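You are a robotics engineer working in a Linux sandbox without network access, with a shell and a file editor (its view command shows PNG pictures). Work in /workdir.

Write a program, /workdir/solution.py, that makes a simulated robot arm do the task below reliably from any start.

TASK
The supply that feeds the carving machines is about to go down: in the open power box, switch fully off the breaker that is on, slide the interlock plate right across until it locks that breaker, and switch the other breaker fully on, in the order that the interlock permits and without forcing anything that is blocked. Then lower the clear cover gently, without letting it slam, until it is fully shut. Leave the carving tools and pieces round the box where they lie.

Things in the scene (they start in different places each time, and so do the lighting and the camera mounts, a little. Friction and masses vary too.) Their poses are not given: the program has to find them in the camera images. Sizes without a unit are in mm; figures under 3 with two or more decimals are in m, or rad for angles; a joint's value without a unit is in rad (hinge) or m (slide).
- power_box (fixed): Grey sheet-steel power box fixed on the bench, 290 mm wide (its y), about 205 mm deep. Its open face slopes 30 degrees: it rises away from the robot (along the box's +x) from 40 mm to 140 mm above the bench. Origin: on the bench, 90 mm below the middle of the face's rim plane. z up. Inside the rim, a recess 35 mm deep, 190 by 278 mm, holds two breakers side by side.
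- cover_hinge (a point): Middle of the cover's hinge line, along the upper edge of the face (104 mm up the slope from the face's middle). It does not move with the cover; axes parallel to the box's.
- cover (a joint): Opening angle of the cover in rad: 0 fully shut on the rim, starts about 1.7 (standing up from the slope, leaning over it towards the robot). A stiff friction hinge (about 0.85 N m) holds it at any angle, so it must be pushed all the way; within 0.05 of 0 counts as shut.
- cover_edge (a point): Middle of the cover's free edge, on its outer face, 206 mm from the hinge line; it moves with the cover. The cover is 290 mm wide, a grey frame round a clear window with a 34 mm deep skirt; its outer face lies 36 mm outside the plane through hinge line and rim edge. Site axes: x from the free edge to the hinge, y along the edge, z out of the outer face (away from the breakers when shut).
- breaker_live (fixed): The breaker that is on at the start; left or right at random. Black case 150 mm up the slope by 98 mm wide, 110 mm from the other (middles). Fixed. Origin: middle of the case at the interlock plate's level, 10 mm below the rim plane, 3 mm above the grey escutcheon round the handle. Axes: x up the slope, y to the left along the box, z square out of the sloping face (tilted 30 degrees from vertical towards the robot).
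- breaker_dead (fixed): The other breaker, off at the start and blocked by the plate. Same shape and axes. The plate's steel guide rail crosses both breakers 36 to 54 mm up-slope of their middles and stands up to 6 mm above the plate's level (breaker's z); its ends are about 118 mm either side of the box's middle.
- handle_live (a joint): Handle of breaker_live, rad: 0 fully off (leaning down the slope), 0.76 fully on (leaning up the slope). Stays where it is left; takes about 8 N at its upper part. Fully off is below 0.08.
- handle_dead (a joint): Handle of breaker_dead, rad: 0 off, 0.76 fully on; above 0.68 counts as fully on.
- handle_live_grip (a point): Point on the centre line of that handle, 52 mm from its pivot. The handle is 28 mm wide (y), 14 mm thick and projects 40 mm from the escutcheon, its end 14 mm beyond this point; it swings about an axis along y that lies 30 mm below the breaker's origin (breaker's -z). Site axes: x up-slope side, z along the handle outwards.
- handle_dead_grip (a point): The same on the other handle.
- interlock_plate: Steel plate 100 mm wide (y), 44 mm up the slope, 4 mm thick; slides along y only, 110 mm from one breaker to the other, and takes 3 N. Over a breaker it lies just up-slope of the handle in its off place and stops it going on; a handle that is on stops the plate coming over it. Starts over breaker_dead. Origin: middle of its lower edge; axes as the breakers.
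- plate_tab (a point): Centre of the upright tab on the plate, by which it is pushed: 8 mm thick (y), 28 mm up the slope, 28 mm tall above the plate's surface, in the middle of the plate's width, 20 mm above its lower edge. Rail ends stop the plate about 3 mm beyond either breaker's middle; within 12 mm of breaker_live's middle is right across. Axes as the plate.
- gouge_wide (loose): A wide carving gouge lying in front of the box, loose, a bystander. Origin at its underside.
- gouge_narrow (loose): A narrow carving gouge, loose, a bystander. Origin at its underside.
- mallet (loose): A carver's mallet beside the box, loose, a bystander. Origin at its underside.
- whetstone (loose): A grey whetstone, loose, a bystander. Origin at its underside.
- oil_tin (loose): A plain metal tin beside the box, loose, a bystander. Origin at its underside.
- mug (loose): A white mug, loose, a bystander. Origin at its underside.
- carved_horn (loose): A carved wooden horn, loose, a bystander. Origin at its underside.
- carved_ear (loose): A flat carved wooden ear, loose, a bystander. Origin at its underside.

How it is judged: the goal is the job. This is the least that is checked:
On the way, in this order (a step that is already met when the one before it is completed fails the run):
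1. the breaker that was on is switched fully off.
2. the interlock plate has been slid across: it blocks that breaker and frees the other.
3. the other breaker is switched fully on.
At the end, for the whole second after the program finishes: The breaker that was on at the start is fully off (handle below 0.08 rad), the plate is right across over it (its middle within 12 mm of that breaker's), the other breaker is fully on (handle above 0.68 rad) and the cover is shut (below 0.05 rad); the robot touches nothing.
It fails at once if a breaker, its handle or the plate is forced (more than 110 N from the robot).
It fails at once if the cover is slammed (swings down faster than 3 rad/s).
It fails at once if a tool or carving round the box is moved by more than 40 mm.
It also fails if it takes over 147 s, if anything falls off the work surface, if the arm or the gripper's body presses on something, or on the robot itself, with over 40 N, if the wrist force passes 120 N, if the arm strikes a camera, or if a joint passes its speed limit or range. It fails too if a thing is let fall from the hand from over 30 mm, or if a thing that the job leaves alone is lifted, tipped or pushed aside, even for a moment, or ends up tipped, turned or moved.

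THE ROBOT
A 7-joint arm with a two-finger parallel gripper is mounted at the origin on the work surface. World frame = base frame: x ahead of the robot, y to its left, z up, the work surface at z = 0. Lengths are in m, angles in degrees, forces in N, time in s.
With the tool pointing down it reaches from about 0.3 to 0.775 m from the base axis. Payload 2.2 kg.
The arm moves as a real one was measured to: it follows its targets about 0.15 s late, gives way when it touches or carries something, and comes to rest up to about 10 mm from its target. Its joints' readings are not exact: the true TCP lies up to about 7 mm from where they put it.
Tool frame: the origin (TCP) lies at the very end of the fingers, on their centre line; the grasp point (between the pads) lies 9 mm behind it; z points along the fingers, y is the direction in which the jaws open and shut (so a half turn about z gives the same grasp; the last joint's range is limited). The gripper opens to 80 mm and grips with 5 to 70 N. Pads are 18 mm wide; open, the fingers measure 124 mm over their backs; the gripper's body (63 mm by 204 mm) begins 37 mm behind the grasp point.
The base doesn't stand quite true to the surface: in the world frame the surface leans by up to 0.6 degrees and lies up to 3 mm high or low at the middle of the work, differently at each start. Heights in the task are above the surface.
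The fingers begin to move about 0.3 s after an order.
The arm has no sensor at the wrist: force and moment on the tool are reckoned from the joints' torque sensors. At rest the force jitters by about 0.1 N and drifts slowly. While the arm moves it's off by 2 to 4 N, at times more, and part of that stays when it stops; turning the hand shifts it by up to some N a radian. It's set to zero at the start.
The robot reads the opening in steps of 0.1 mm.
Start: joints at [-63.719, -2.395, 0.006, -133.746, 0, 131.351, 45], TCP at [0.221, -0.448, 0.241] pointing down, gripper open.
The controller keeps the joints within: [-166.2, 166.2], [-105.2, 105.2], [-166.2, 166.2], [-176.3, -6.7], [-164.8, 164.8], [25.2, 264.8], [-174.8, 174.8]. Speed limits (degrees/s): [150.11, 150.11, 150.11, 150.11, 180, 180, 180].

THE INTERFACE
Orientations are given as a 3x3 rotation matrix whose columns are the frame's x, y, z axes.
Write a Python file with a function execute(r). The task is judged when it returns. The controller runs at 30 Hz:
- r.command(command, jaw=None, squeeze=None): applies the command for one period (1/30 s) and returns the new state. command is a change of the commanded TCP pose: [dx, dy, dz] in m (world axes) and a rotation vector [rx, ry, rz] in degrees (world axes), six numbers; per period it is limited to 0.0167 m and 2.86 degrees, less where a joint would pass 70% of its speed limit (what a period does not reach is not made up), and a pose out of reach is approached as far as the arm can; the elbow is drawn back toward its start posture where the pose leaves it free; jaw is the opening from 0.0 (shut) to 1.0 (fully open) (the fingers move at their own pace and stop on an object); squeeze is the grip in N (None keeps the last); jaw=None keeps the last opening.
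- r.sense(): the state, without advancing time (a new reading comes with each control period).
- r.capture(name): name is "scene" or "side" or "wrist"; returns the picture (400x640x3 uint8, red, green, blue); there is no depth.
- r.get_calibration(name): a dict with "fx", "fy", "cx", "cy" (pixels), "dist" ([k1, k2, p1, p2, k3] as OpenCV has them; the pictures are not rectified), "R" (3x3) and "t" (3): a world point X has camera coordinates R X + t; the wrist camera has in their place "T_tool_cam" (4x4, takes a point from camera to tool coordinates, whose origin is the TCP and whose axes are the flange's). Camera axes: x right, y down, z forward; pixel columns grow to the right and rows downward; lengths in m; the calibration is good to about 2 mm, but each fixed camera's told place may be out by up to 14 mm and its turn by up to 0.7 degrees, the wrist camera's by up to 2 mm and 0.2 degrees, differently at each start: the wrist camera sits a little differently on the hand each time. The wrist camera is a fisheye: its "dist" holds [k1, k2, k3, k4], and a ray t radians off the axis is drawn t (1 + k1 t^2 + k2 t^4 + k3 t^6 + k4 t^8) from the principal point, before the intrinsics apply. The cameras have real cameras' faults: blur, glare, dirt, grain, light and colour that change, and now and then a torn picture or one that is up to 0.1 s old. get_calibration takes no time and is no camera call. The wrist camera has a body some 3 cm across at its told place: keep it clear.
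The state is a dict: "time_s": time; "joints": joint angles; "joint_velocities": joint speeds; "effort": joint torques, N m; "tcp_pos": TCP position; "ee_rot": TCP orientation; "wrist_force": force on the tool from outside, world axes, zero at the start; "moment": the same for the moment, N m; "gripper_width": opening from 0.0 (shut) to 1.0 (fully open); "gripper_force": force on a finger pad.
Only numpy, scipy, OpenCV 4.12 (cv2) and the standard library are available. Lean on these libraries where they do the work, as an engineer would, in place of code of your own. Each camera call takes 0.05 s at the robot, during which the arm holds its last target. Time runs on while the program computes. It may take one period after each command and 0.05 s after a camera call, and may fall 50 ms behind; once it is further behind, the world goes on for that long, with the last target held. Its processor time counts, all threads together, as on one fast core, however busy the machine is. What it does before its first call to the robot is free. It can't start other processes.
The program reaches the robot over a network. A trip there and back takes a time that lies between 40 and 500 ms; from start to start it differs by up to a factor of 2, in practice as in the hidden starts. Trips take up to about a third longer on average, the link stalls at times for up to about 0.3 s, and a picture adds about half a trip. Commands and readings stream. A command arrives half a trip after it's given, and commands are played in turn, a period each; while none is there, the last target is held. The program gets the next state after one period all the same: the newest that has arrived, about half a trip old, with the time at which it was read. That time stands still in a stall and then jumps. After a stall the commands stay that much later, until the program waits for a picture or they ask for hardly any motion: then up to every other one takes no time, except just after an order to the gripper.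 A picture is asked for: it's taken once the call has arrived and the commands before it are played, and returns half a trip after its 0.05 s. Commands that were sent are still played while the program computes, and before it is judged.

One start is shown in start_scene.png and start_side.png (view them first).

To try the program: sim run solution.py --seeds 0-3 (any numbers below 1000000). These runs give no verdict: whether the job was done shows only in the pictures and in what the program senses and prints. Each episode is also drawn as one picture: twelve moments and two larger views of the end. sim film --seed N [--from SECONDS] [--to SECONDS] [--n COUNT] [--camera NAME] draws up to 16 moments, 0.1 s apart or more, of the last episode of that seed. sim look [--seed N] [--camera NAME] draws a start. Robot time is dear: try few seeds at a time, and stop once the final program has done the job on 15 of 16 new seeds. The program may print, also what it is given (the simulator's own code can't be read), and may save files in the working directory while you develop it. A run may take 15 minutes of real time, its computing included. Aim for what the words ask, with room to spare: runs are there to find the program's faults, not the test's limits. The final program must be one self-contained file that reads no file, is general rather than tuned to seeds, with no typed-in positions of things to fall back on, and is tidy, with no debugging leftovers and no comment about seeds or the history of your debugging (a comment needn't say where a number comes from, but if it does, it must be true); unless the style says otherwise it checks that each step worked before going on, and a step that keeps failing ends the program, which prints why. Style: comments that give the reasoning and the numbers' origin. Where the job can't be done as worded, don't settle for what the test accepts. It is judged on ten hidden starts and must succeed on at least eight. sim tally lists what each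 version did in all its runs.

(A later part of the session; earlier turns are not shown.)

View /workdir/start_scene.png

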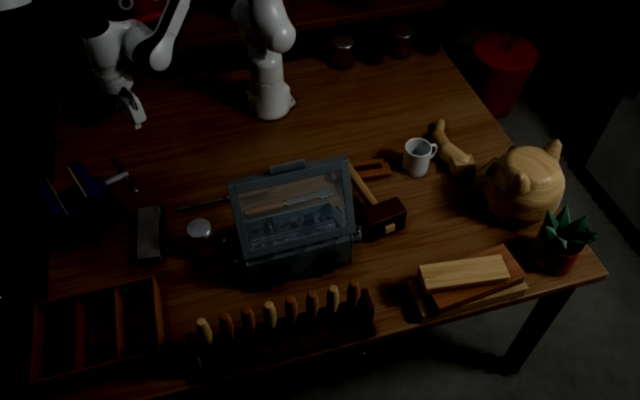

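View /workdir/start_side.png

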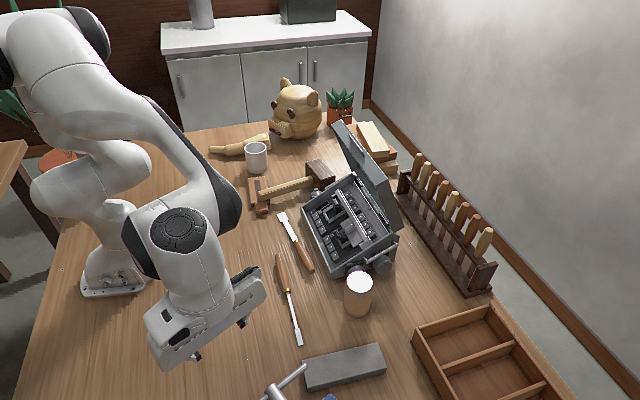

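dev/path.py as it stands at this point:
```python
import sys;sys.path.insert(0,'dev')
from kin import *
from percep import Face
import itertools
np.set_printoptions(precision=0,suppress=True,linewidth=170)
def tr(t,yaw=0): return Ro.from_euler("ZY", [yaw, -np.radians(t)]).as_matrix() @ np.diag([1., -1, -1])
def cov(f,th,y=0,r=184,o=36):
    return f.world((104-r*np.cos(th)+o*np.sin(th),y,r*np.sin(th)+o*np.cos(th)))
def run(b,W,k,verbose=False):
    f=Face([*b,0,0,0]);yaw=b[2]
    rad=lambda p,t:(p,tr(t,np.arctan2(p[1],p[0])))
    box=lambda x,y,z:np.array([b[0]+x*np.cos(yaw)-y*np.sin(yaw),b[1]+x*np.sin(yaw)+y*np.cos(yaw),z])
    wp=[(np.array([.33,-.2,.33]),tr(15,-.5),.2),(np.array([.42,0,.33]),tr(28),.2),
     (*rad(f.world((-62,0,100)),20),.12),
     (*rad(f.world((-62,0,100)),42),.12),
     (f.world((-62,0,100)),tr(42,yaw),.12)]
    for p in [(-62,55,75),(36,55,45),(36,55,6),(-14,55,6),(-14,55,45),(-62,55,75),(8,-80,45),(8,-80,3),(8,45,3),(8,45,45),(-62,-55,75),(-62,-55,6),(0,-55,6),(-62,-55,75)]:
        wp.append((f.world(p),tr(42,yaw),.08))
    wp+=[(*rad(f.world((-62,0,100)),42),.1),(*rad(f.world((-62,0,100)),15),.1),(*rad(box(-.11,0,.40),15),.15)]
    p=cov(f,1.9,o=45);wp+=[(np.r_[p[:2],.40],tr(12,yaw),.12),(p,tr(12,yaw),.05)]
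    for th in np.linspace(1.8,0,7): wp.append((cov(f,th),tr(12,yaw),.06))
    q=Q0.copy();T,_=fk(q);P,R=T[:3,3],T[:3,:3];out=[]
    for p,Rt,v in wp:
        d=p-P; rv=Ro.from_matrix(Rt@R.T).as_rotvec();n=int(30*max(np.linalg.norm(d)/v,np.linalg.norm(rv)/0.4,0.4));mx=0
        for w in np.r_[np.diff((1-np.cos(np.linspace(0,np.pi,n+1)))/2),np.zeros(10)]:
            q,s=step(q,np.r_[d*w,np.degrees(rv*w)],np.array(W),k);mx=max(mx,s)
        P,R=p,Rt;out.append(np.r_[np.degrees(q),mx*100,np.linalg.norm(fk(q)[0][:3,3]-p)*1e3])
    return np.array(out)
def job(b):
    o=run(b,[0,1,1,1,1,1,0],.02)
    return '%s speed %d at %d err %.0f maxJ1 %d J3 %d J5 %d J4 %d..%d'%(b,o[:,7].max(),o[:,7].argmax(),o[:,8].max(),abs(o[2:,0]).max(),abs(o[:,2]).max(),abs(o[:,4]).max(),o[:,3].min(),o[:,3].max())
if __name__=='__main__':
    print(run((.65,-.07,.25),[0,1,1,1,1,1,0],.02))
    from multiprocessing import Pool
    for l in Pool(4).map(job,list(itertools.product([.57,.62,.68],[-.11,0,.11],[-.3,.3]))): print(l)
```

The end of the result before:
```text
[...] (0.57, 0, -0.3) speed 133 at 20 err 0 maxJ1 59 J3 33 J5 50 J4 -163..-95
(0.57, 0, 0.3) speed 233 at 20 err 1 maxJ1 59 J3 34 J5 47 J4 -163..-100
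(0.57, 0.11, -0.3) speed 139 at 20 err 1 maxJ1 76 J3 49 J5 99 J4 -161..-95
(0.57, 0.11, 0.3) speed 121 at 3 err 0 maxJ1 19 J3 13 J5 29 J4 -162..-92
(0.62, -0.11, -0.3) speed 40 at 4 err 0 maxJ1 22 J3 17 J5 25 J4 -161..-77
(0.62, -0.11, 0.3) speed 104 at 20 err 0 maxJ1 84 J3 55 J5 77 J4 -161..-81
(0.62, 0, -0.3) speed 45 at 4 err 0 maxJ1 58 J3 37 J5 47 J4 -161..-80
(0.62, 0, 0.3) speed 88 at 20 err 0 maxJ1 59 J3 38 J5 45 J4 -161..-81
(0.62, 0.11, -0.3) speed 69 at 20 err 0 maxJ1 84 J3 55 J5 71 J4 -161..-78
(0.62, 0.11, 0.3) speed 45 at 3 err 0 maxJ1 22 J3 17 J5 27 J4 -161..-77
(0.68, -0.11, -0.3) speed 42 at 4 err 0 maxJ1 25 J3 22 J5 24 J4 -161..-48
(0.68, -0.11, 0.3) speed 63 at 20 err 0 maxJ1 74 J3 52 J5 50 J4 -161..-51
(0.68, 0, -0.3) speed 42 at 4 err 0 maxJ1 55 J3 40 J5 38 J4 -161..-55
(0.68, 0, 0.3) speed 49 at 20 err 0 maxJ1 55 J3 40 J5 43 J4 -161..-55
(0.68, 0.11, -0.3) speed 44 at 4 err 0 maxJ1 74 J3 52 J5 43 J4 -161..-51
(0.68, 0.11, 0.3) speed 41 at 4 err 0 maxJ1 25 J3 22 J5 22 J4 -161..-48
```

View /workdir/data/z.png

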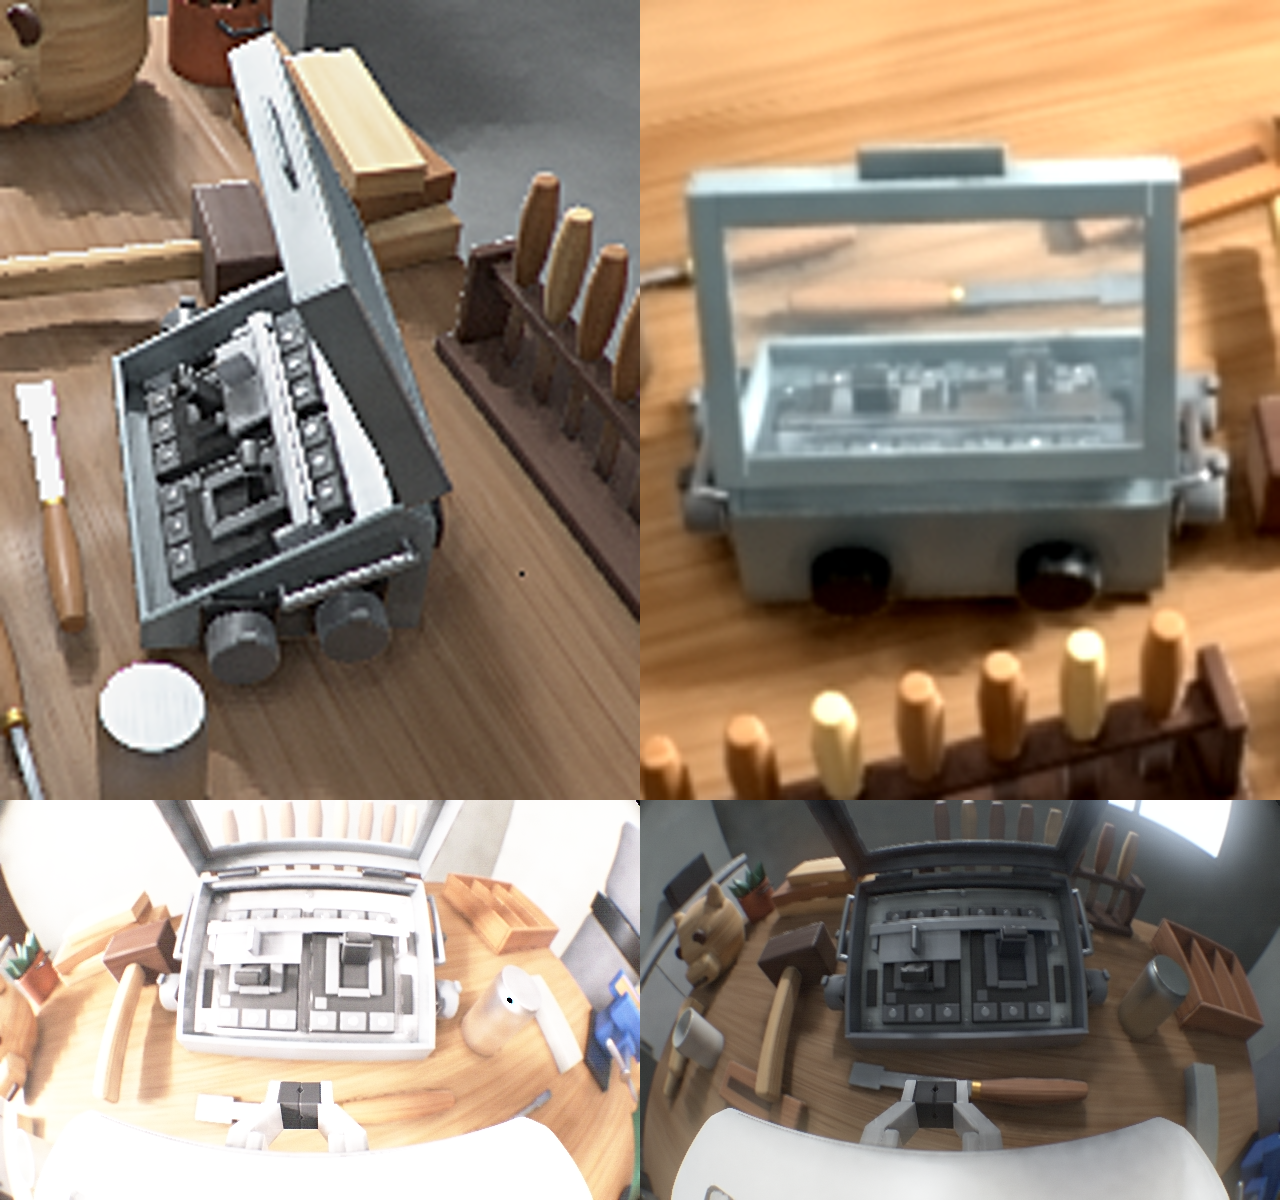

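```bash
cd /workdir; python3 - <<'E'
s=open('dev/path.py').read()
s=s.replace("(*rad(f.world((-62,0,100)),20),.12),\n     (*rad(f.world((-62,0,100)),42),.12),","(*rad(f.world((-45,0,60)),15),.12),\n     (*rad(f.world((-45,0,60)),42),.12),")
s=s.replace("(*rad(f.world((-62,0,100)),42),.1),(*rad(f.world((-62,0,100)),15),.1)","(*rad(f.world((-45,0,60)),42),.03),(*rad(f.world((-45,0,60)),15),.1)")
open('dev/path.py','w').write(s)
E
OMP_NUM_THREADS=1 python3 dev/path.py
```

```text
[[ -39.  -39.    7. -157.    8.  133.   37.   25.    0.]
 [  -9.  -37.   10. -162.   12.  153.   36.   22.    0.]
 [ -11.   20.    2. -130.   -2.  165.   47.   26.    0.]
 [  -7.   26.   -1. -141.   -1.  209.   46.   33.    0.]
 [ -48.   24.   23. -141.  -52.  204.   56.   47.    0.]
 [ -34.   25.   19. -146.  -30.  209.   43.   25.    0.]
 [ -32.   30.   25. -130.  -23.  197.   41.   13.    0.]
 [ -27.   36.   21. -125.  -19.  199.   37.   14.    0.]
 [ -28.   37.   20. -132.  -19.  205.   34.   12.    0.]
 [ -34.   30.   24. -137.  -21.  204.   36.   15.    0.]
 [ -39.   25.   25. -147.  -25.  208.   37.   14.    0.]
 [ -60.   42.   42. -122.  -28.  187.   25.   14.    0.]
 [ -53.   47.   37. -117.  -22.  189.   19.   15.    0.]
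 [ -34.   38.   28. -129.  -10.  201.   24.   13.    0.]
 [ -39.   31.   32. -134.  -13.  199.   28.   14.    0.]
 [ -68.   36.   44. -137.  -28.  195.   23.   19.    0.]
 [ -56.   46.   35. -129.  -22.  199.   17.   17.    0.]
 [ -51.   45.   36. -122.  -17.  193.   17.   10.    0.]
 [ -70.   37.   46. -138.  -21.  195.   16.   17.    0.]
 [ -21.   27.   16. -141.   12.  210.   30.   24.    0.]
 [   1.   20.   -8. -130.    9.  165.   38.   35.    0.]
 [  -3.  -11.   -6. -123.   -2.  127.   46.   19.    0.]
 [  -5.   29.    0.  -69.    4.  109.   25.   33.    0.]
 [  -5.   29.    1.  -79.    4.  119.   25.    8.    0.]
 [  -6.   24.    1.  -87.    4.  123.   24.   21.    0.]
 [  -8.   15.    1. -102.    5.  129.   21.   17.    0.]
 [  -9.    9.    1. -115.    6.  135.   19.   14.    0.]
 [ -10.    7.    1. -125.    8.  143.   16.   11.    0.]
 [ -11.    9.    1. -131.   10.  151.   13.    7.    0.]
 [ -13.   15.    3. -133.   11.  158.   11.    7.    0.]
 [ -14.   24.    5. -130.   11.  165.   10.   10.    0.]]
(0.57, -0.11, -0.3) speed 35 at 4 err 0 maxJ1 19 J3 13 J5 25 J4 -161..-91
(0.57, -0.11, 0.3) speed 77 at 20 err 0 maxJ1 94 J3 58 J5 74 J4 -161..-93
(0.57, 0, -0.3) speed 47 at 4 err 0 maxJ1 57 J3 31 J5 49 J4 -161..-95
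(0.57, 0, 0.3) speed 52 at 20 err 0 maxJ1 58 J3 33 J5 47 J4 -161..-95
(0.57, 0.11, -0.3) speed 49 at 4 err 0 maxJ1 76 J3 49 J5 98 J4 -161..-93
(0.57, 0.11, 0.3) speed 36 at 3 err 0 maxJ1 19 J3 13 J5 29 J4 -161..-91
(0.62, -0.11, -0.3) speed 39 at 4 err 0 maxJ1 22 J3 17 J5 25 J4 -161..-77
(0.62, -0.11, 0.3) speed 54 at 20 err 0 maxJ1 84 J3 55 J5 76 J4 -161..-78
(0.62, 0, -0.3) speed 47 at 4 err 0 maxJ1 58 J3 37 J5 47 J4 -161..-80
(0.62, 0, 0.3) speed 45 at 4 err 0 maxJ1 59 J3 38 J5 44 J4 -161..-80
(0.62, 0.11, -0.3) speed 49 at 4 err 0 maxJ1 84 J3 55 J5 69 J4 -161..-78
(0.62, 0.11, 0.3) speed 37 at 4 err 0 maxJ1 22 J3 17 J5 27 J4 -161..-77
(0.68, -0.11, -0.3) speed 41 at 4 err 0 maxJ1 25 J3 22 J5 24 J4 -161..-48
(0.68, -0.11, 0.3) speed 53 at 4 err 0 maxJ1 74 J3 52 J5 48 J4 -161..-51
(0.68, 0, -0.3) speed 45 at 4 err 0 maxJ1 55 J3 40 J5 38 J4 -161..-55
(0.68, 0, 0.3) speed 45 at 4 err 0 maxJ1 55 J3 40 J5 42 J4 -161..-55
(0.68, 0.11, -0.3) speed 50 at 4 err 0 maxJ1 74 J3 52 J5 42 J4 -161..-51
(0.68, 0.11, 0.3) speed 41 at 22 err 0 maxJ1 25 J3 22 J5 21 J4 -161..-48
```

```bash
cd /workdir; cat > solution.py <<'E'
"""Change the supply over in the power box, then shut its cover.

The wrist camera finds the box by fitting a model of its face to edges in the
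picture. Everything is then pushed with the shut fingertips: live handle off,
plate across, dead handle on, cover down. Each push creeps up to the part's own
end stop, and counts only if that stop was felt where the geometry puts it.

Face coordinates (s, y, h) are in mm from the middle of the rim plane: s up the
slope, y to the left, h out of the face. World coordinates are in m.
"""
import cv2
import numpy as np
from scipy.optimize import least_squares
from scipy.spatial.transform import Rotation

MM = 1e-3
RATE = 30  # commands per second

# ---------------------------------------------------------------- the box
# From the task's description.
SLOPE = np.radians(30)
FACE_HEIGHT = 90
BREAKER_Y = 55  # the breakers' middles lie at +-55
HINGE_S = 104
ESCUTCHEON_H = -13
PLATE_H = -8  # top of the 4 mm plate, whose level is 10 below the rim
RAIL_H = -4
# Measured in wrist pictures: the breakers sit a little down-slope of the face's middle.
BREAKER_S = -12


class StepFailed(Exception):
    """The job cannot go on; the message says why."""


class Face:
    """Pose of the box's face: x, y, yaw, then small departures dz, pitch, roll."""

    def __init__(self, pose):
        self.pose = np.array(pose, float)
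        x, y, self.yaw, dz, pitch, roll = self.pose
        self.R = Rotation.from_euler("ZYX", [self.yaw, pitch - SLOPE, roll]).as_matrix()
        self.origin = np.array([x, y, FACE_HEIGHT * MM + dz])

    def world(self, points):
        return np.asarray(points, float) * MM @ self.R.T + self.origin

    def local(self, points):
        return (np.asarray(points) - self.origin) @ self.R / MM

    def over_bench(self, ahead, height):
        """World point on the box's centre plane: mm ahead of its origin and above the bench."""
        offset = [ahead * np.cos(self.yaw), ahead * np.sin(self.yaw), height - FACE_HEIGHT]
        return self.origin + np.array(offset) * MM


def edge(a, b, h, light, count, signed=True):
    """Samples of the edge from a to b (s, y) at level h, as rows (point, normal, signed).

    The normal points to the lighter side. Unsigned edges are those whose
    lighter side depends on the lighting.
    """
    shares = (np.arange(count) + 0.5) / count
    return [[*(np.add(a, k * np.subtract(b, a))), h, *light, 0, signed] for k in shares]


def fixed_edges():
    """Edges that no moving part covers. Pads, escutcheons and lower rim were measured in pictures."""
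    rows = []
    pad_h = -17.5
    for side in (-1, 1):
        middle = side * BREAKER_Y
        # Two rows of three grey terminal pads on each black case.
        for y in middle + np.array([-32.9, 0, 32.9]):
            for k in (-1, 1):
                rows += edge((-82, y + 13.9 * k), (-64, y + 13.9 * k), pad_h, (0, -k), 2)
                rows += edge((48, y + 13.9 * k), (59, y + 13.9 * k), pad_h, (0, -k), 1)
            for s, light in ((-82.7, 1), (-63, -1), (58.6, -1)):
                rows += edge((s, y - 12), (s, y + 12), pad_h, (light, 0), 2)
        # Lower half of the grey escutcheon.
        for k in (-1, 1):
            rows += edge((-42, middle + 31 * k), (-16, middle + 31 * k), ESCUTCHEON_H, (0, -k), 3)
            rows += edge((-44, middle + 19 * k), (-44, middle + 29 * k), ESCUTCHEON_H, (1, 0), 1)
        rows += edge((-90, side * 145), (90, side * 145), 0, (0, -side), 10, signed=False)
    rows += edge((-103, -135), (-103, 135), 0, (1, 0), 12, signed=False)
    rows += edge((BREAKER_S + 36, -105), (BREAKER_S + 36, 105), RAIL_H, (1, 0), 10, signed=False)
    return np.array(rows, float)


EDGES = fixed_edges()


# ---------------------------------------------------------------- seeing
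class View:
    """A wrist picture with the camera's pose, sampled at world points."""

    def __init__(self, rgb, state, calibration):
        self.cal = calibration
        tool = np.eye(4)
        tool[:3, :3], tool[:3, 3] = state["ee_rot"], state["tcp_pos"]
        self.T = tool @ calibration["T_tool_cam"]
        grey = cv2.cvtColor(rgb, cv2.COLOR_RGB2GRAY).astype(np.float32)
        # Differences of log brightness do not depend on exposure; the +8 calms grain in the dark.
        self.log = np.log(cv2.GaussianBlur(grey, (0, 0), 0.7) + 8)

    def project(self, points):
        c = self.cal
        in_camera = (points - self.T[:3, 3]) @ self.T[:3, :3]
        K = np.array([[c["fx"], 0, c["cx"]], [0, c["fy"], c["cy"]], [0, 0, 1]])
        rays = in_camera[..., :2] / np.maximum(in_camera[..., 2:], MM)
        pixels = cv2.fisheye.distortPoints(rays.reshape(1, -1, 2), K, np.asarray(c["dist"], float))
        return pixels.reshape(rays.shape)

    def sample(self, points):
        pixels = self.project(points).astype(np.float32)
        values = cv2.remap(self.log, pixels.reshape(len(pixels), -1, 2), None, cv2.INTER_LINEAR,
                           borderMode=cv2.BORDER_REPLICATE)
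        return values.reshape(pixels.shape[:-1])


def vote(difference):
    """An edge's vote, -1 to 1: a 25% step counts in full, so that glints cannot outvote the rest."""
    return np.clip(difference / 0.25, -1, 1)


def search_face(view):
    """Best x, y and yaw of the box anywhere on the bench ahead, to a few mm.

    For one yaw, moving the box only shifts each model point within its own
    horizontal layer, so all places are scored at once by adding shifted layers.
    """
    cell, margin = 2.5 * MM, 76  # the margin, in cells, holds the face's half diagonal
    xs, ys = np.arange(0.45, 0.80, cell), np.arange(-0.30, 0.30, cell)
    gx, gy = np.meshgrid(xs[0] + cell * np.arange(-margin, len(xs) + margin),
                         ys[0] + cell * np.arange(-margin, len(ys) + margin), indexing="ij")
    layers = {}

    def layer(point):
        z = round(point[2] / (2 * MM)) * 2 * MM
        if z not in layers:
            layers[z] = view.sample(np.dstack([gx, gy, np.full_like(gx, z)]))
        i, j = np.rint(point[:2] / cell).astype(int) + margin
        return layers[z][i:i + len(xs), j:j + len(ys)]

    best_score, best = -np.inf, None
    points, normals, signs = EDGES[:, :3], EDGES[:, 3:6], EDGES[:, 6]
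    for yaw in np.radians(np.arange(-36, 37, 2)):
        face = Face([0, 0, yaw, 0, 0, 0])
        score = np.zeros((len(xs), len(ys)), np.float32)
        for light, dark, signed in zip(face.world(points + 3 * normals), face.world(points - 3 * normals), signs):
            votes = vote(layer(light) - layer(dark))
            score += votes if signed else np.abs(votes)
        i, j = np.unravel_index(score.argmax(), score.shape)
        if score[i, j] > best_score:
            best_score, best = score[i, j], Face([xs[i], ys[j], yaw, 0, 0, 0])
    return best


def find_edges(view, face, reach):
    """Per model sample: the offset (mm) to the strongest step within reach, and whether there is one."""
    points, normals, signed = EDGES[:, :3], EDGES[:, 3:6], EDGES[:, 6:] > 0
    offsets = np.arange(-reach - 1, reach + 1.01, 0.25)
    across = points[:, None] + offsets[:, None] * normals[:, None]
    along = np.cross(normals, [0, 0, 1])[:, None]
    profile = np.mean([np.exp(view.sample(face.world(across + k * along))) for k in (-2, 0, 2)], axis=0)
    rise = (profile[:, 8:] - profile[:, :-8]) / profile.mean(1, keepdims=True)  # over +-1 mm
    rise = np.where(signed, rise, np.abs(rise))
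    peak = rise.argmax(1)
    return offsets[4:-4][peak], (rise.max(1) > 0.03) & (peak > 0) & (peak < rise.shape[1] - 1)


def refine_face(view, face):
    """Fit all six pose numbers to the edges; returns the face and the share of edges within a pixel.

    Height and lean are freed so that the fit takes up the joints' reading
    errors: the face is then right relative to the hand, which is what counts.
    """
    spread = np.array([0.007, 0.015, 0.015])  # expected dz, pitch, roll: arm error plus bench lean
    for reach in (8, 6, 4, 3, 2.5):
        offsets, found = find_edges(view, face, reach)
        if found.sum() < 20:
            return face, 0.0
        points, normals = EDGES[found, :3], EDGES[found, 3:6]
        seen = view.project(face.world(points + offsets[found, None] * normals))
        along = view.project(face.world(points + np.cross(normals, [0, 0, 1]))) - view.project(face.world(points))
        across = along[:, ::-1] * [1, -1] / np.linalg.norm(along, axis=1, keepdims=True)

        def misses(pose):
            pixels = ((view.project(Face(pose).world(points)) - seen) * across).sum(1)
            return np.r_[pixels, 0.5 * pose[3:] / spread]

        fit = least_squares(misses, face.pose, loss="soft_l1", f_scale=0.5, x_scale=0.01)
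        face = Face(fit.x)
    return face, np.sum(np.abs(fit.fun[:-3]) < 1) / len(EDGES)


def edge_votes(view, face, rows):
    rows = np.array(rows, float)
    points, normals = rows[:, :3], rows[:, 3:6]
    return vote(view.sample(face.world(points + 2 * normals)) - view.sample(face.world(points - 2 * normals)))


def plate_position(view, face):
    """y of the plate's middle: where its outline shows and the escutcheons it leaves free show too."""
    upper_halves = np.array([row for side in (-1, 1) for k in (-1, 1) for half, light in ((31, -k), (17, k))
                             for row in edge((-8, side * BREAKER_Y + half * k), (16, side * BREAKER_Y + half * k),
                                             ESCUTCHEON_H, (0, light), 4)])
    shown = edge_votes(view, face, upper_halves)
    places, scores = np.arange(-60, 61), []
    for y in places:
        outline = edge((BREAKER_S, y - 48), (BREAKER_S, y + 48), PLATE_H, (1, 0), 16)
        for k in (-1, 1):
            outline += edge((BREAKER_S + 2, y + 50 * k), (BREAKER_S + 32, y + 50 * k), PLATE_H, (0, -k), 8)
        scores.append(edge_votes(view, face, outline).sum() + shown[np.abs(upper_halves[:, 1] - y) > 50].sum())
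    return places[np.argmax(scores)]


# ---------------------------------------------------------------- moving
def tool_rotation(tilt, yaw):
    """Fingers tilted (degrees) from straight down towards the heading yaw; camera on the far side."""
    return Rotation.from_euler("ZY", [yaw, -np.radians(tilt)]).as_matrix() @ np.diag([1.0, -1, -1])


def turn_between(start, end):
    return Rotation.from_matrix(end @ np.transpose(start)).as_rotvec()


class Arm:
    """Moves the shut fingers. pos and rot are where they are meant to be; what is
    commanded differs from that by the corrections made for the arm's sag."""

    def __init__(self, robot):
        self.robot = robot
        self.calibration = robot.get_calibration("wrist")
        self.state = robot.sense()
        self.pos, self.rot = np.array(self.state["tcp_pos"]), np.array(self.state["ee_rot"])

    @property
    def tcp(self):
        return np.array(self.state["tcp_pos"])

    @property
    def force(self):
        return np.array(self.state["wrist_force"])

    def step(self, shift=(0, 0, 0), turn=(0, 0, 0)):
        self.state = self.robot.command(np.r_[shift, np.degrees(turn)], jaw=0.0, squeeze=40)

    def glide(self, shift, turn, speed, guard=None):
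        """Smooth relative move; gives up, and returns the share done, if the force changes by guard N."""
        seconds = max(np.linalg.norm(shift) / speed, np.linalg.norm(turn) / 0.4, 0.3)
        shares = (1 - np.cos(np.linspace(0, np.pi, int(seconds * RATE) + 1))) / 2
        rest = self.force
        for done, share in zip(shares, np.diff(shares)):
            if guard and np.linalg.norm(self.force - rest) > guard:
                return done
            self.step(shift * share, turn * share)
        return 1.0

    def move(self, pos, rot=None, speed=0.12, guard=None):
        """Straight move at a mean speed; False if the guard stopped it."""
        shift = pos - self.pos
        turn = np.zeros(3) if rot is None else turn_between(self.rot, rot)
        done = self.glide(shift, turn, speed, guard)
        self.pos = self.pos + done * shift
        self.rot = Rotation.from_rotvec(done * turn).as_matrix() @ self.rot
        return done == 1.0

    def rest(self):
        """Let the arm come to rest and return a picture. The picture waits for all earlier
        commands, so the state read with it is up to date whatever the link's delay."""
        for _ in range(int(0.45 * RATE)):  # three times the arm's lag
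            self.step()
        picture = self.robot.capture("wrist")
        self.state = self.robot.sense()
        return picture

    def look(self):
        return View(self.rest(), self.state, self.calibration)

    def settle(self):
        """Take out the arm's resting error; joint friction makes less than 2.5 mm not worth chasing."""
        for _ in range(3):
            self.rest()
            shift, turn = self.pos - self.tcp, turn_between(self.state["ee_rot"], self.rot)
            if np.linalg.norm(shift) < 2.5 * MM and np.linalg.norm(turn) < np.radians(1.5):
                return
            self.glide(shift, turn, 0.05)

    def push(self, path, stop, speed, stop_force):
        """Follow path (world points 1 mm apart) until it meets stop_force, expected at index stop.

        Returns how many mm beyond stop that happened, or None if nothing
        resisted. The push is undone by a few mm before returning.
        """
        tangents = np.gradient(path, axis=0)
        tangents /= np.linalg.norm(tangents, axis=1, keepdims=True)
        rest, ahead, result = self.force, 0.0, None
        while ahead < len(path) - 2:
            reached = np.linalg.norm(path - self.tcp, axis=1).argmin()
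            tangent = tangents[reached]
            if (rest - self.force) @ tangent > stop_force or np.linalg.norm(self.force - rest) > 2 * stop_force:
                result = reached - stop
                break
            if reached > stop + 12:
                break
            # Readings are late, so the stop is met at a creep: 10 mm/s overruns it by well under 10 mm.
            pace = np.clip(1.5 * (stop - ahead) * MM, 0.010, speed)
            pace = min(pace, 0.010 + 4 * ahead * MM)
            ahead += pace / RATE / MM
            target = path[int(ahead)] + (ahead % 1) * MM * tangents[int(ahead)]
            # Sideways error is integrated away, slowly enough to stay stable with 1 s of delay.
            sideways = path[reached] - self.tcp
            sideways -= (sideways @ tangent) * tangent
            self.step(target - self.pos + 0.6 / RATE * sideways)
            self.pos = target
        NOTES.append(('push', self.state['time_s'], path, stop, rest))
        print(f"  push: t={self.state['time_s']:.1f} result {result} ahead {ahead - stop:.1f} side {np.round(1e3*(path[reached]-self.tcp),1)} F {np.round(self.force-rest,1)}")
        self.move(path[max(reached - 8, 0)], speed=0.05)
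        return result


# ---------------------------------------------------------------- the job
WORK_TILT = 42
UPRIGHT_TILT = 15
COVER_TILT = 12
CLEAR_H = 48
ATTEMPTS = 3
GOOD_FIT = 0.55


def line(start, end, overrun=45):
    """Face points 1 mm apart from start, through end and beyond, and the index of end."""
    length = np.linalg.norm(np.subtract(end, start))
    return start + np.outer(np.arange(length + overrun) / length, np.subtract(end, start)), round(length)


class Job:
    def __init__(self, robot):
        self.arm = Arm(robot)
        self.face = None

    def find_box(self):
        arm = self.arm
        arm.move(np.array([0.33, -0.2, 0.33]), tool_rotation(15, -0.5), speed=0.2)
        for y in (0, 0.08, -0.08):
            arm.move(np.array([0.42, y, 0.33]), tool_rotation(30, np.arctan2(y, 0.42)), speed=0.2)
            view = arm.look()
            self.face, quality = refine_face(view, search_face(view))
            print('box', np.round(self.face.pose, 4), quality)
            if quality > GOOD_FIT:
                return
        raise StepFailed("the power box was not recognised")

    def radial(self, point, tilt):
        return point, tool_rotation(tilt, np.arctan2(point[1], point[0]))

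    def enter(self):
        low = self.face.world((-45, 0, 60))
        self.arm.move(*self.radial(self.face.over_bench(-160, 220), UPRIGHT_TILT))
        self.arm.move(*self.radial(low, UPRIGHT_TILT))
        self.arm.move(*self.radial(low, WORK_TILT))

    def leave(self):
        low = self.face.world((-45, 0, 60))
        self.arm.move(*self.radial(low, WORK_TILT), speed=0.04)
        self.arm.move(*self.radial(low, UPRIGHT_TILT))
        self.arm.move(*self.radial(self.face.over_bench(-160, 220), UPRIGHT_TILT))

    def inspect(self, y):
        self.arm.move(self.face.world((-62, y, 85)), tool_rotation(WORK_TILT, self.face.yaw))
        for _ in range(ATTEMPTS):
            view = self.arm.look()
            face, quality = refine_face(view, self.face)
            if quality <= GOOD_FIT:
                face, quality = refine_face(view, search_face(view))
            NOTES.append(('look', self.arm.state['time_s'], y, face.pose))
            print(f"  look t={self.arm.state['time_s']:.1f}", np.round(face.pose * 1e3, 1), round(quality, 2), 'plate', plate_position(view, face), np.round(self.arm.state['joints']))
            if quality > GOOD_FIT:
                self.face = face
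                return view
        raise StepFailed("the box's face cannot be made out from close by")

    def stroke(self, start, end, stop_force):
        arm, face = self.arm, self.face
        points, stop = line(start, end)
        arm.move(face.world((*start[:2], CLEAR_H)), speed=0.1)
        arm.settle()
        result = None
        if arm.move(face.world(start), speed=0.03, guard=12):
            arm.settle()
            result = arm.push(face.world(points), stop, 0.03, stop_force)
        arm.move(face.world((*face.local(arm.pos)[:2], CLEAR_H)), speed=0.07)
        return result

    def shut_cover(self):
        arm, face = self.arm, self.face
        radius, offset, first = 186, 40, 1.9
        arc = np.hypot(radius, offset)
        angles = np.arange(first, -0.25, -1 / arc)
        path = face.world(np.c_[HINGE_S - radius * np.cos(angles) + offset * np.sin(angles), 0 * angles,
                                radius * np.sin(angles) + offset * np.cos(angles)])
        over = face.over_bench(-130, 400)
        arm.move(*self.radial(over, UPRIGHT_TILT), speed=0.15)
        arm.move(np.r_[path[0, :2], over[2]], tool_rotation(COVER_TILT, face.yaw))
        arm.settle()
        arm.move(path[0], speed=0.04, guard=12)
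        arm.settle()
        result = arm.push(path, round(first * arc), 0.06, 16)
        arm.move(arm.pos + 80 * MM * face.R[:, 2], speed=0.08)
        arm.rest()

    def run(self):
        self.find_box()
        self.enter()
        view = self.inspect(0)
        dead = np.sign(plate_position(view, self.face)) * BREAKER_Y
        live = -dead
        self.inspect(live)
        self.stroke((40, live, 7), (-14, live, 7), 22)
        self.inspect(live)
        side = np.sign(dead)
        self.stroke((8, side * 87, 5), (8, -side * 40, 5), 15)
        self.inspect(dead)
        self.stroke((-60, dead, 3), (-10, dead, 3), 22)
        self.inspect(dead)
        self.leave()
        self.shut_cover()


def execute(r):
    try:
        Job(r).run()
    except StepFailed as reason:
        print("Stopped:", reason)
E
cat solution.py dev/logwrap.py > dev/t.py; sim run dev/t.py --seeds 3
```

```text
seed 3: ran (93.48 s, 0.92 s of it while the program computed)
  peaks (forces smoothed over 0.04 s; joint_speed as a share of its limit): {'wrist_N': 28.17, 'joint_speed': 0.34}
  printed:
    box [ 6.156e-01  8.880e-02  7.310e-02 -3.000e-04 -1.190e-02 -1.020e-02] 0.9769230769230769
      look t=9.6 [ 6.178e+02  9.470e+01  7.530e+01  1.000e-01 -9.900e+00 -1.100e+01] 0.95 plate 54 [  18.   20.   -6. -153.    5.  213.   48.]
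      look t=11.3 [616.1  93.4  73.9  -0.7 -12.2 -13.9] 0.85 plate 55 [   9.   20.   -6. -153.   -4.  213.   48.]
      push: t=24.3 result 1 ahead 40.6 side [ 0.4 -1.8  0.2] F [20.8  5.5  7.8]
      look t=27.4 [ 6.159e+02  9.390e+01  7.550e+01 -5.000e-01 -1.610e+01 -1.340e+01] 0.87 plate 54 [   1.   20.    1. -152.   -3.  213.   46.]
      push: t=42.6 result 2 ahead 32.6 side [0.7 0.4 0.3] F [-1.6 15.3 -1.7]
      look t=46.2 [620.3  96.5  81.9   2.1 -16.4 -16.6] 0.92 plate -58 [  30.   20.   -6. -150.   22.  211.   43.]
      push: t=59.6 result 1 ahead 36.9 side [-1.   0.6  1. ] F [-24.2  -3.8  -2.2]
      look t=62.8 [619.8  95.4  78.1   1.1 -15.3 -14.9] 0.9 plate -59 [  34.   22.  -13. -149.   14.  213.   50.]
      push: t=88.9 result 3 ahead 29.8 side [-1.1  0.7  0.1] F [-7.8 -0.7 14.5]
    data/log_921542917.pkl
seed 3 drawn, picture: /workdir/pics/film_4_3.png
1 run
```

View /workdir/pics/film_4_3.png

```bash
cd /workdir; cat > dev/pl.py <<'E'
import sys;sys.path.insert(0,'.')
import pickle,numpy as np,cv2
np.set_printoptions(precision=1,suppress=True,linewidth=150)
L=pickle.load(open(sys.argv[1],'rb'));S=L['states']
t=np.array([s['time_s'] for c,s in S]);P=np.array([s['tcp_pos'] for c,s in S]);F=np.array([s['wrist_force'] for c,s in S])
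for n in L['notes']:
    if n[0]!='push':continue
    _,te,path,stop,rest=n;ie=np.searchsorted(t,te);print('push',te)
    i=ie
    while i>0 and np.linalg.norm(path-P[i],axis=1).argmin()>0 and ie-i<500: i-=1
    for j in range(i,min(ie+45,len(t)),8):
        k=np.linalg.norm(path-P[j],axis=1).argmin();tg=path[min(k+1,len(path)-1)]-path[max(k-1,0)];tg/=np.linalg.norm(tg)
        print('  %.1f pos %.1f F %.1f |F| %.1f side %.1f'%(t[j],k-stop+(P[j]-path[k])@tg*1e3,(rest-F[j])@tg,np.linalg.norm(F[j]-rest),1e3*np.linalg.norm(np.cross(P[j]-path[k],tg))))
ims=[]
for n in L['notes']:
    if n[0]=='look':
        im=[p[1] for p in L['pics'] if abs(p[2]['time_s']-n[1])<1e-6][0];ims.append(im)
ims.append(L['pics'][-1][1])
if len(ims)%2: ims.append(ims[0]*0)
cv2.imwrite('data/z.png',np.vstack([np.hstack(ims[i:i+2]) for i in range(0,len(ims),2)])[:,:,::-1])
E
python3 dev/pl.py data/log_921542917.pkl
```

View /workdir/data/z.png

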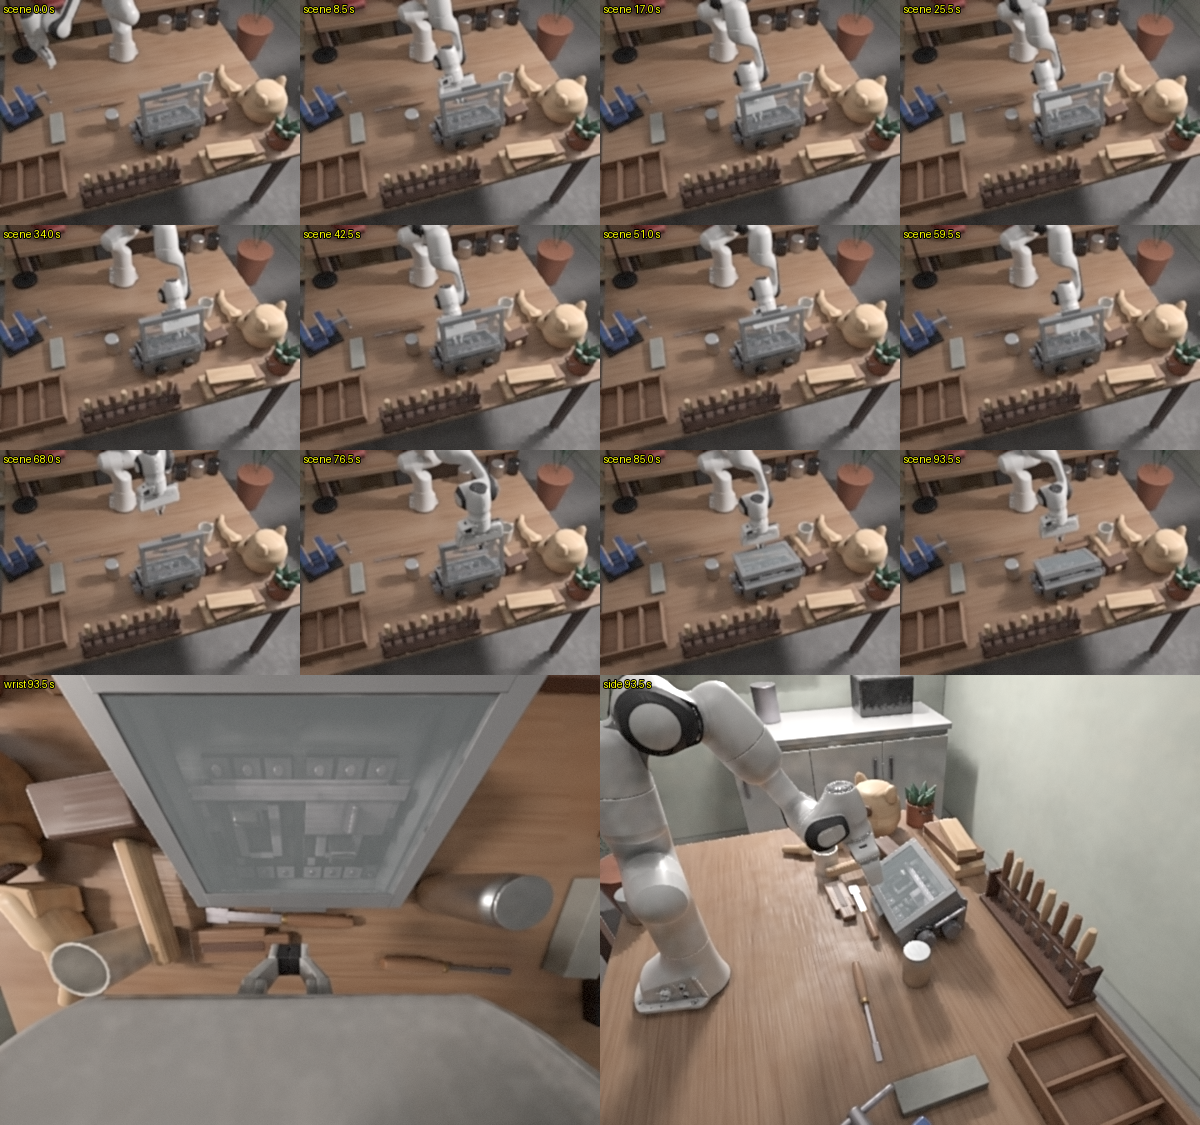

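```text
push 24.2583
  15.8 pos -53.6 F 0.3 |F| 1.7 side 40.7
  16.1 pos -52.4 F -0.1 |F| 2.0 side 33.8
  16.3 pos -51.6 F 0.9 |F| 2.0 side 20.7
  16.6 pos -51.3 F -0.2 |F| 0.8 side 8.7
  17.6 pos -52.5 F 0.1 |F| 0.1 side 0.6
  17.9 pos -52.4 F 0.1 |F| 0.1 side 0.6
  18.2 pos -52.5 F 0.3 |F| 0.3 side 0.6
  18.4 pos -50.7 F 1.8 |F| 2.8 side 1.4
  18.7 pos -44.0 F 4.0 |F| 4.8 side 2.9
  19.0 pos -42.2 F 6.6 |F| 7.0 side 2.1
  19.2 pos -38.0 F 8.1 |F| 8.8 side 0.9
  19.5 pos -32.8 F 8.5 |F| 10.2 side 1.7
  19.8 pos -27.6 F 9.5 |F| 12.6 side 2.8
  20.1 pos -21.2 F 7.5 |F| 10.3 side 2.5
  20.3 pos -16.1 F 5.1 |F| 7.5 side 1.9
  20.6 pos -12.6 F 5.7 |F| 7.0 side 1.9
  20.9 pos -9.3 F 5.3 |F| 6.2 side 1.9
  21.1 pos -7.3 F 7.2 |F| 7.3 side 1.9
  21.4 pos -5.9 F 8.3 |F| 8.3 side 1.8
  21.6 pos -3.3 F 8.0 |F| 8.0 side 1.8
  21.9 pos -0.6 F 8.8 |F| 8.9 side 1.7
  22.2 pos 0.5 F 9.6 |F| 9.7 side 1.8
  22.4 pos 0.6 F 11.4 |F| 11.6 side 1.8
  22.7 pos 0.8 F 13.0 |F| 13.2 side 1.8
  23.0 pos 0.9 F 15.2 |F| 15.5 side 1.8
  23.2 pos 1.0 F 17.1 |F| 17.5 side 1.8
  23.5 pos 1.1 F 18.4 |F| 19.0 side 1.9
  23.8 pos 1.2 F 19.7 |F| 20.3 side 1.9
  24.1 pos 1.3 F 21.6 |F| 22.2 side 1.9
  24.3 pos 1.4 F 22.6 |F| 23.3 side 1.9
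  24.6 pos 1.5 F 24.4 |F| 25.2 side 1.9
  24.8 pos 1.6 F 24.9 |F| 25.9 side 1.9
  25.1 pos 1.3 F 19.0 |F| 19.6 side 1.9
  25.4 pos 0.2 F 4.6 |F| 6.7 side 1.7
  25.6 pos -3.8 F -0.0 |F| 1.8 side 6.4
push 42.65
  35.1 pos -126.6 F 0.3 |F| 0.4 side 1.1
  35.4 pos -120.4 F 0.3 |F| 1.5 side 1.2
  35.6 pos -111.7 F 1.6 |F| 3.4 side 3.4
  35.9 pos -107.6 F 3.3 |F| 5.0 side 4.2
  36.1 pos -98.6 F 2.6 |F| 4.4 side 5.4
  36.4 pos -90.4 F 4.1 |F| 7.2 side 6.1
  36.7 pos -82.1 F 3.4 |F| 5.4 side 5.9
  36.9 pos -74.5 F 2.5 |F| 4.0 side 5.8
  37.2 pos -66.0 F 3.3 |F| 4.5 side 5.7
  37.5 pos -58.0 F 3.2 |F| 3.8 side 5.6
  37.8 pos -50.3 F 2.5 |F| 2.5 side 5.4
  38.0 pos -42.6 F 3.5 |F| 3.6 side 5.3
  38.3 pos -35.0 F 1.0 |F| 1.6 side 5.1
  38.6 pos -26.4 F 1.6 |F| 2.4 side 4.6
  38.8 pos -19.3 F 3.2 |F| 3.4 side 3.7
  39.1 pos -14.5 F 3.6 |F| 3.9 side 2.8
  39.3 pos -11.6 F 3.4 |F| 4.0 side 2.2
  39.6 pos -8.8 F 3.7 |F| 4.1 side 1.5
  39.9 pos -6.0 F 3.0 |F| 3.2 side 1.2
  40.1 pos -3.6 F 2.9 |F| 2.9 side 0.9
  40.4 pos -0.9 F 2.0 |F| 2.3 side 0.7
  40.6 pos 1.5 F 2.4 |F| 2.5 side 0.7
  41.0 pos 1.7 F 4.9 |F| 4.9 side 0.7
  41.2 pos 1.8 F 6.2 |F| 6.3 side 0.7
  41.5 pos 1.9 F 7.9 |F| 8.0 side 0.7
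  41.7 pos 2.0 F 9.7 |F| 9.8 side 0.7
  42.0 pos 2.1 F 10.9 |F| 11.0 side 0.7
  42.3 pos 2.2 F 12.3 |F| 12.4 side 0.7
  42.5 pos 2.2 F 14.6 |F| 14.6 side 0.8
  42.8 pos 2.3 F 16.4 |F| 16.5 side 0.8
  43.1 pos 2.4 F 17.9 |F| 18.0 side 0.8
  43.4 pos 2.3 F 16.7 |F| 16.8 side 0.9
  43.6 pos 1.4 F 5.8 |F| 5.9 side 0.9
  43.9 pos -3.9 F -1.6 |F| 1.7 side 1.9
push 59.5917
  54.0 pos -49.6 F 0.2 |F| 0.9 side 0.3
  54.3 pos -43.2 F -0.5 |F| 0.6 side 0.7
  54.6 pos -38.3 F 3.6 |F| 3.9 side 1.1
  54.9 pos -37.7 F 8.7 |F| 9.7 side 0.8
  55.1 pos -30.6 F 7.7 |F| 8.4 side 0.4
  55.4 pos -24.2 F 9.5 |F| 11.1 side 1.6
  55.6 pos -20.5 F 10.1 |F| 12.8 side 1.8
  55.9 pos -16.0 F 9.1 |F| 12.3 side 1.2
  56.2 pos -11.9 F 8.7 |F| 11.2 side 0.9
  56.5 pos -8.2 F 7.4 |F| 8.9 side 0.9
  56.7 pos -4.7 F 6.1 |F| 7.9 side 1.2
  57.0 pos -1.7 F 6.4 |F| 8.4 side 1.6
  57.3 pos -0.0 F 7.1 |F| 9.4 side 1.9
  57.5 pos 0.1 F 8.4 |F| 10.5 side 1.9
  57.8 pos 0.3 F 9.7 |F| 11.9 side 1.8
  58.0 pos 0.5 F 11.3 |F| 13.6 side 1.8
  58.3 pos 0.7 F 13.3 |F| 15.7 side 1.8
  58.6 pos 0.8 F 15.4 |F| 17.8 side 1.7
  58.9 pos 1.0 F 18.0 |F| 20.0 side 1.7
  59.1 pos 1.1 F 18.9 |F| 21.1 side 1.6
  59.4 pos 1.2 F 21.3 |F| 23.5 side 1.6
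  59.6 pos 1.4 F 22.3 |F| 24.9 side 1.5
  59.9 pos 1.5 F 24.2 |F| 27.1 side 1.5
  60.2 pos 1.6 F 25.3 |F| 28.0 side 1.5
  60.4 pos 1.2 F 20.0 |F| 22.4 side 1.6
  60.7 pos -0.2 F 2.9 |F| 3.5 side 1.2
  61.0 pos -2.4 F -1.9 |F| 2.0 side 1.7
push 88.8583
  79.1 pos -360.7 F 0.5 |F| 1.3 side 0.4
  79.4 pos -354.6 F 1.6 |F| 2.9 side 0.1
  79.7 pos -342.1 F 2.2 |F| 2.2 side 0.3
  80.0 pos -331.5 F 7.2 |F| 7.3 side 0.7
  80.2 pos -314.9 F 6.8 |F| 7.0 side 1.7
  80.5 pos -298.7 F 6.4 |F| 6.7 side 2.6
  80.8 pos -281.6 F 6.0 |F| 6.6 side 3.2
  81.0 pos -265.0 F 5.3 |F| 6.0 side 2.7
  81.3 pos -248.9 F 5.9 |F| 6.6 side 2.3
  81.6 pos -231.8 F 4.3 |F| 5.3 side 1.7
  81.8 pos -215.6 F 4.3 |F| 5.0 side 1.3
  82.1 pos -199.0 F 4.3 |F| 4.6 side 0.9
  82.4 pos -182.4 F 5.0 |F| 5.9 side 0.8
  82.6 pos -165.9 F 4.0 |F| 4.1 side 1.1
  82.9 pos -149.9 F 3.9 |F| 4.2 side 1.7
  83.2 pos -135.0 F 3.4 |F| 4.5 side 4.1
  83.4 pos -121.2 F 3.5 |F| 4.0 side 7.3
  83.7 pos -109.0 F 2.9 |F| 4.0 side 7.4
  83.9 pos -100.2 F 3.6 |F| 3.8 side 7.3
  84.2 pos -79.8 F 3.5 |F| 4.2 side 6.7
  84.5 pos -66.5 F 3.9 |F| 4.0 side 6.2
  84.8 pos -53.5 F 2.5 |F| 2.8 side 5.8
  85.0 pos -39.7 F 4.0 |F| 4.1 side 5.8
  85.3 pos -27.7 F 2.9 |F| 3.8 side 5.1
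  85.6 pos -21.1 F 2.8 |F| 3.0 side 3.1
  85.8 pos -16.6 F 3.1 |F| 3.3 side 2.1
  86.1 pos -13.5 F 3.6 |F| 3.9 side 1.5
  86.3 pos -11.1 F 3.1 |F| 3.5 side 1.2
  86.6 pos -8.3 F 2.3 |F| 2.7 side 1.2
  86.9 pos -5.6 F 2.7 |F| 2.9 side 1.3
  87.2 pos -2.9 F 3.6 |F| 3.8 side 1.3
  87.4 pos -0.1 F 2.5 |F| 2.5 side 1.3
  87.7 pos 2.3 F 3.2 |F| 3.2 side 1.3
  88.0 pos 3.2 F 8.0 |F| 8.1 side 1.3
  88.2 pos 3.2 F 9.4 |F| 9.5 side 1.3
  88.5 pos 3.3 F 12.1 |F| 12.3 side 1.3
  88.8 pos 3.4 F 15.1 |F| 15.3 side 1.2
  89.0 pos 3.5 F 18.2 |F| 18.5 side 1.2
  89.3 pos 3.5 F 20.9 |F| 21.3 side 1.2
  89.5 pos 3.6 F 24.0 |F| 24.4 side 1.2
  89.8 pos 3.6 F 23.9 |F| 24.4 side 1.2
  90.1 pos 2.9 F 1.7 |F| 2.2 side 1.6
```

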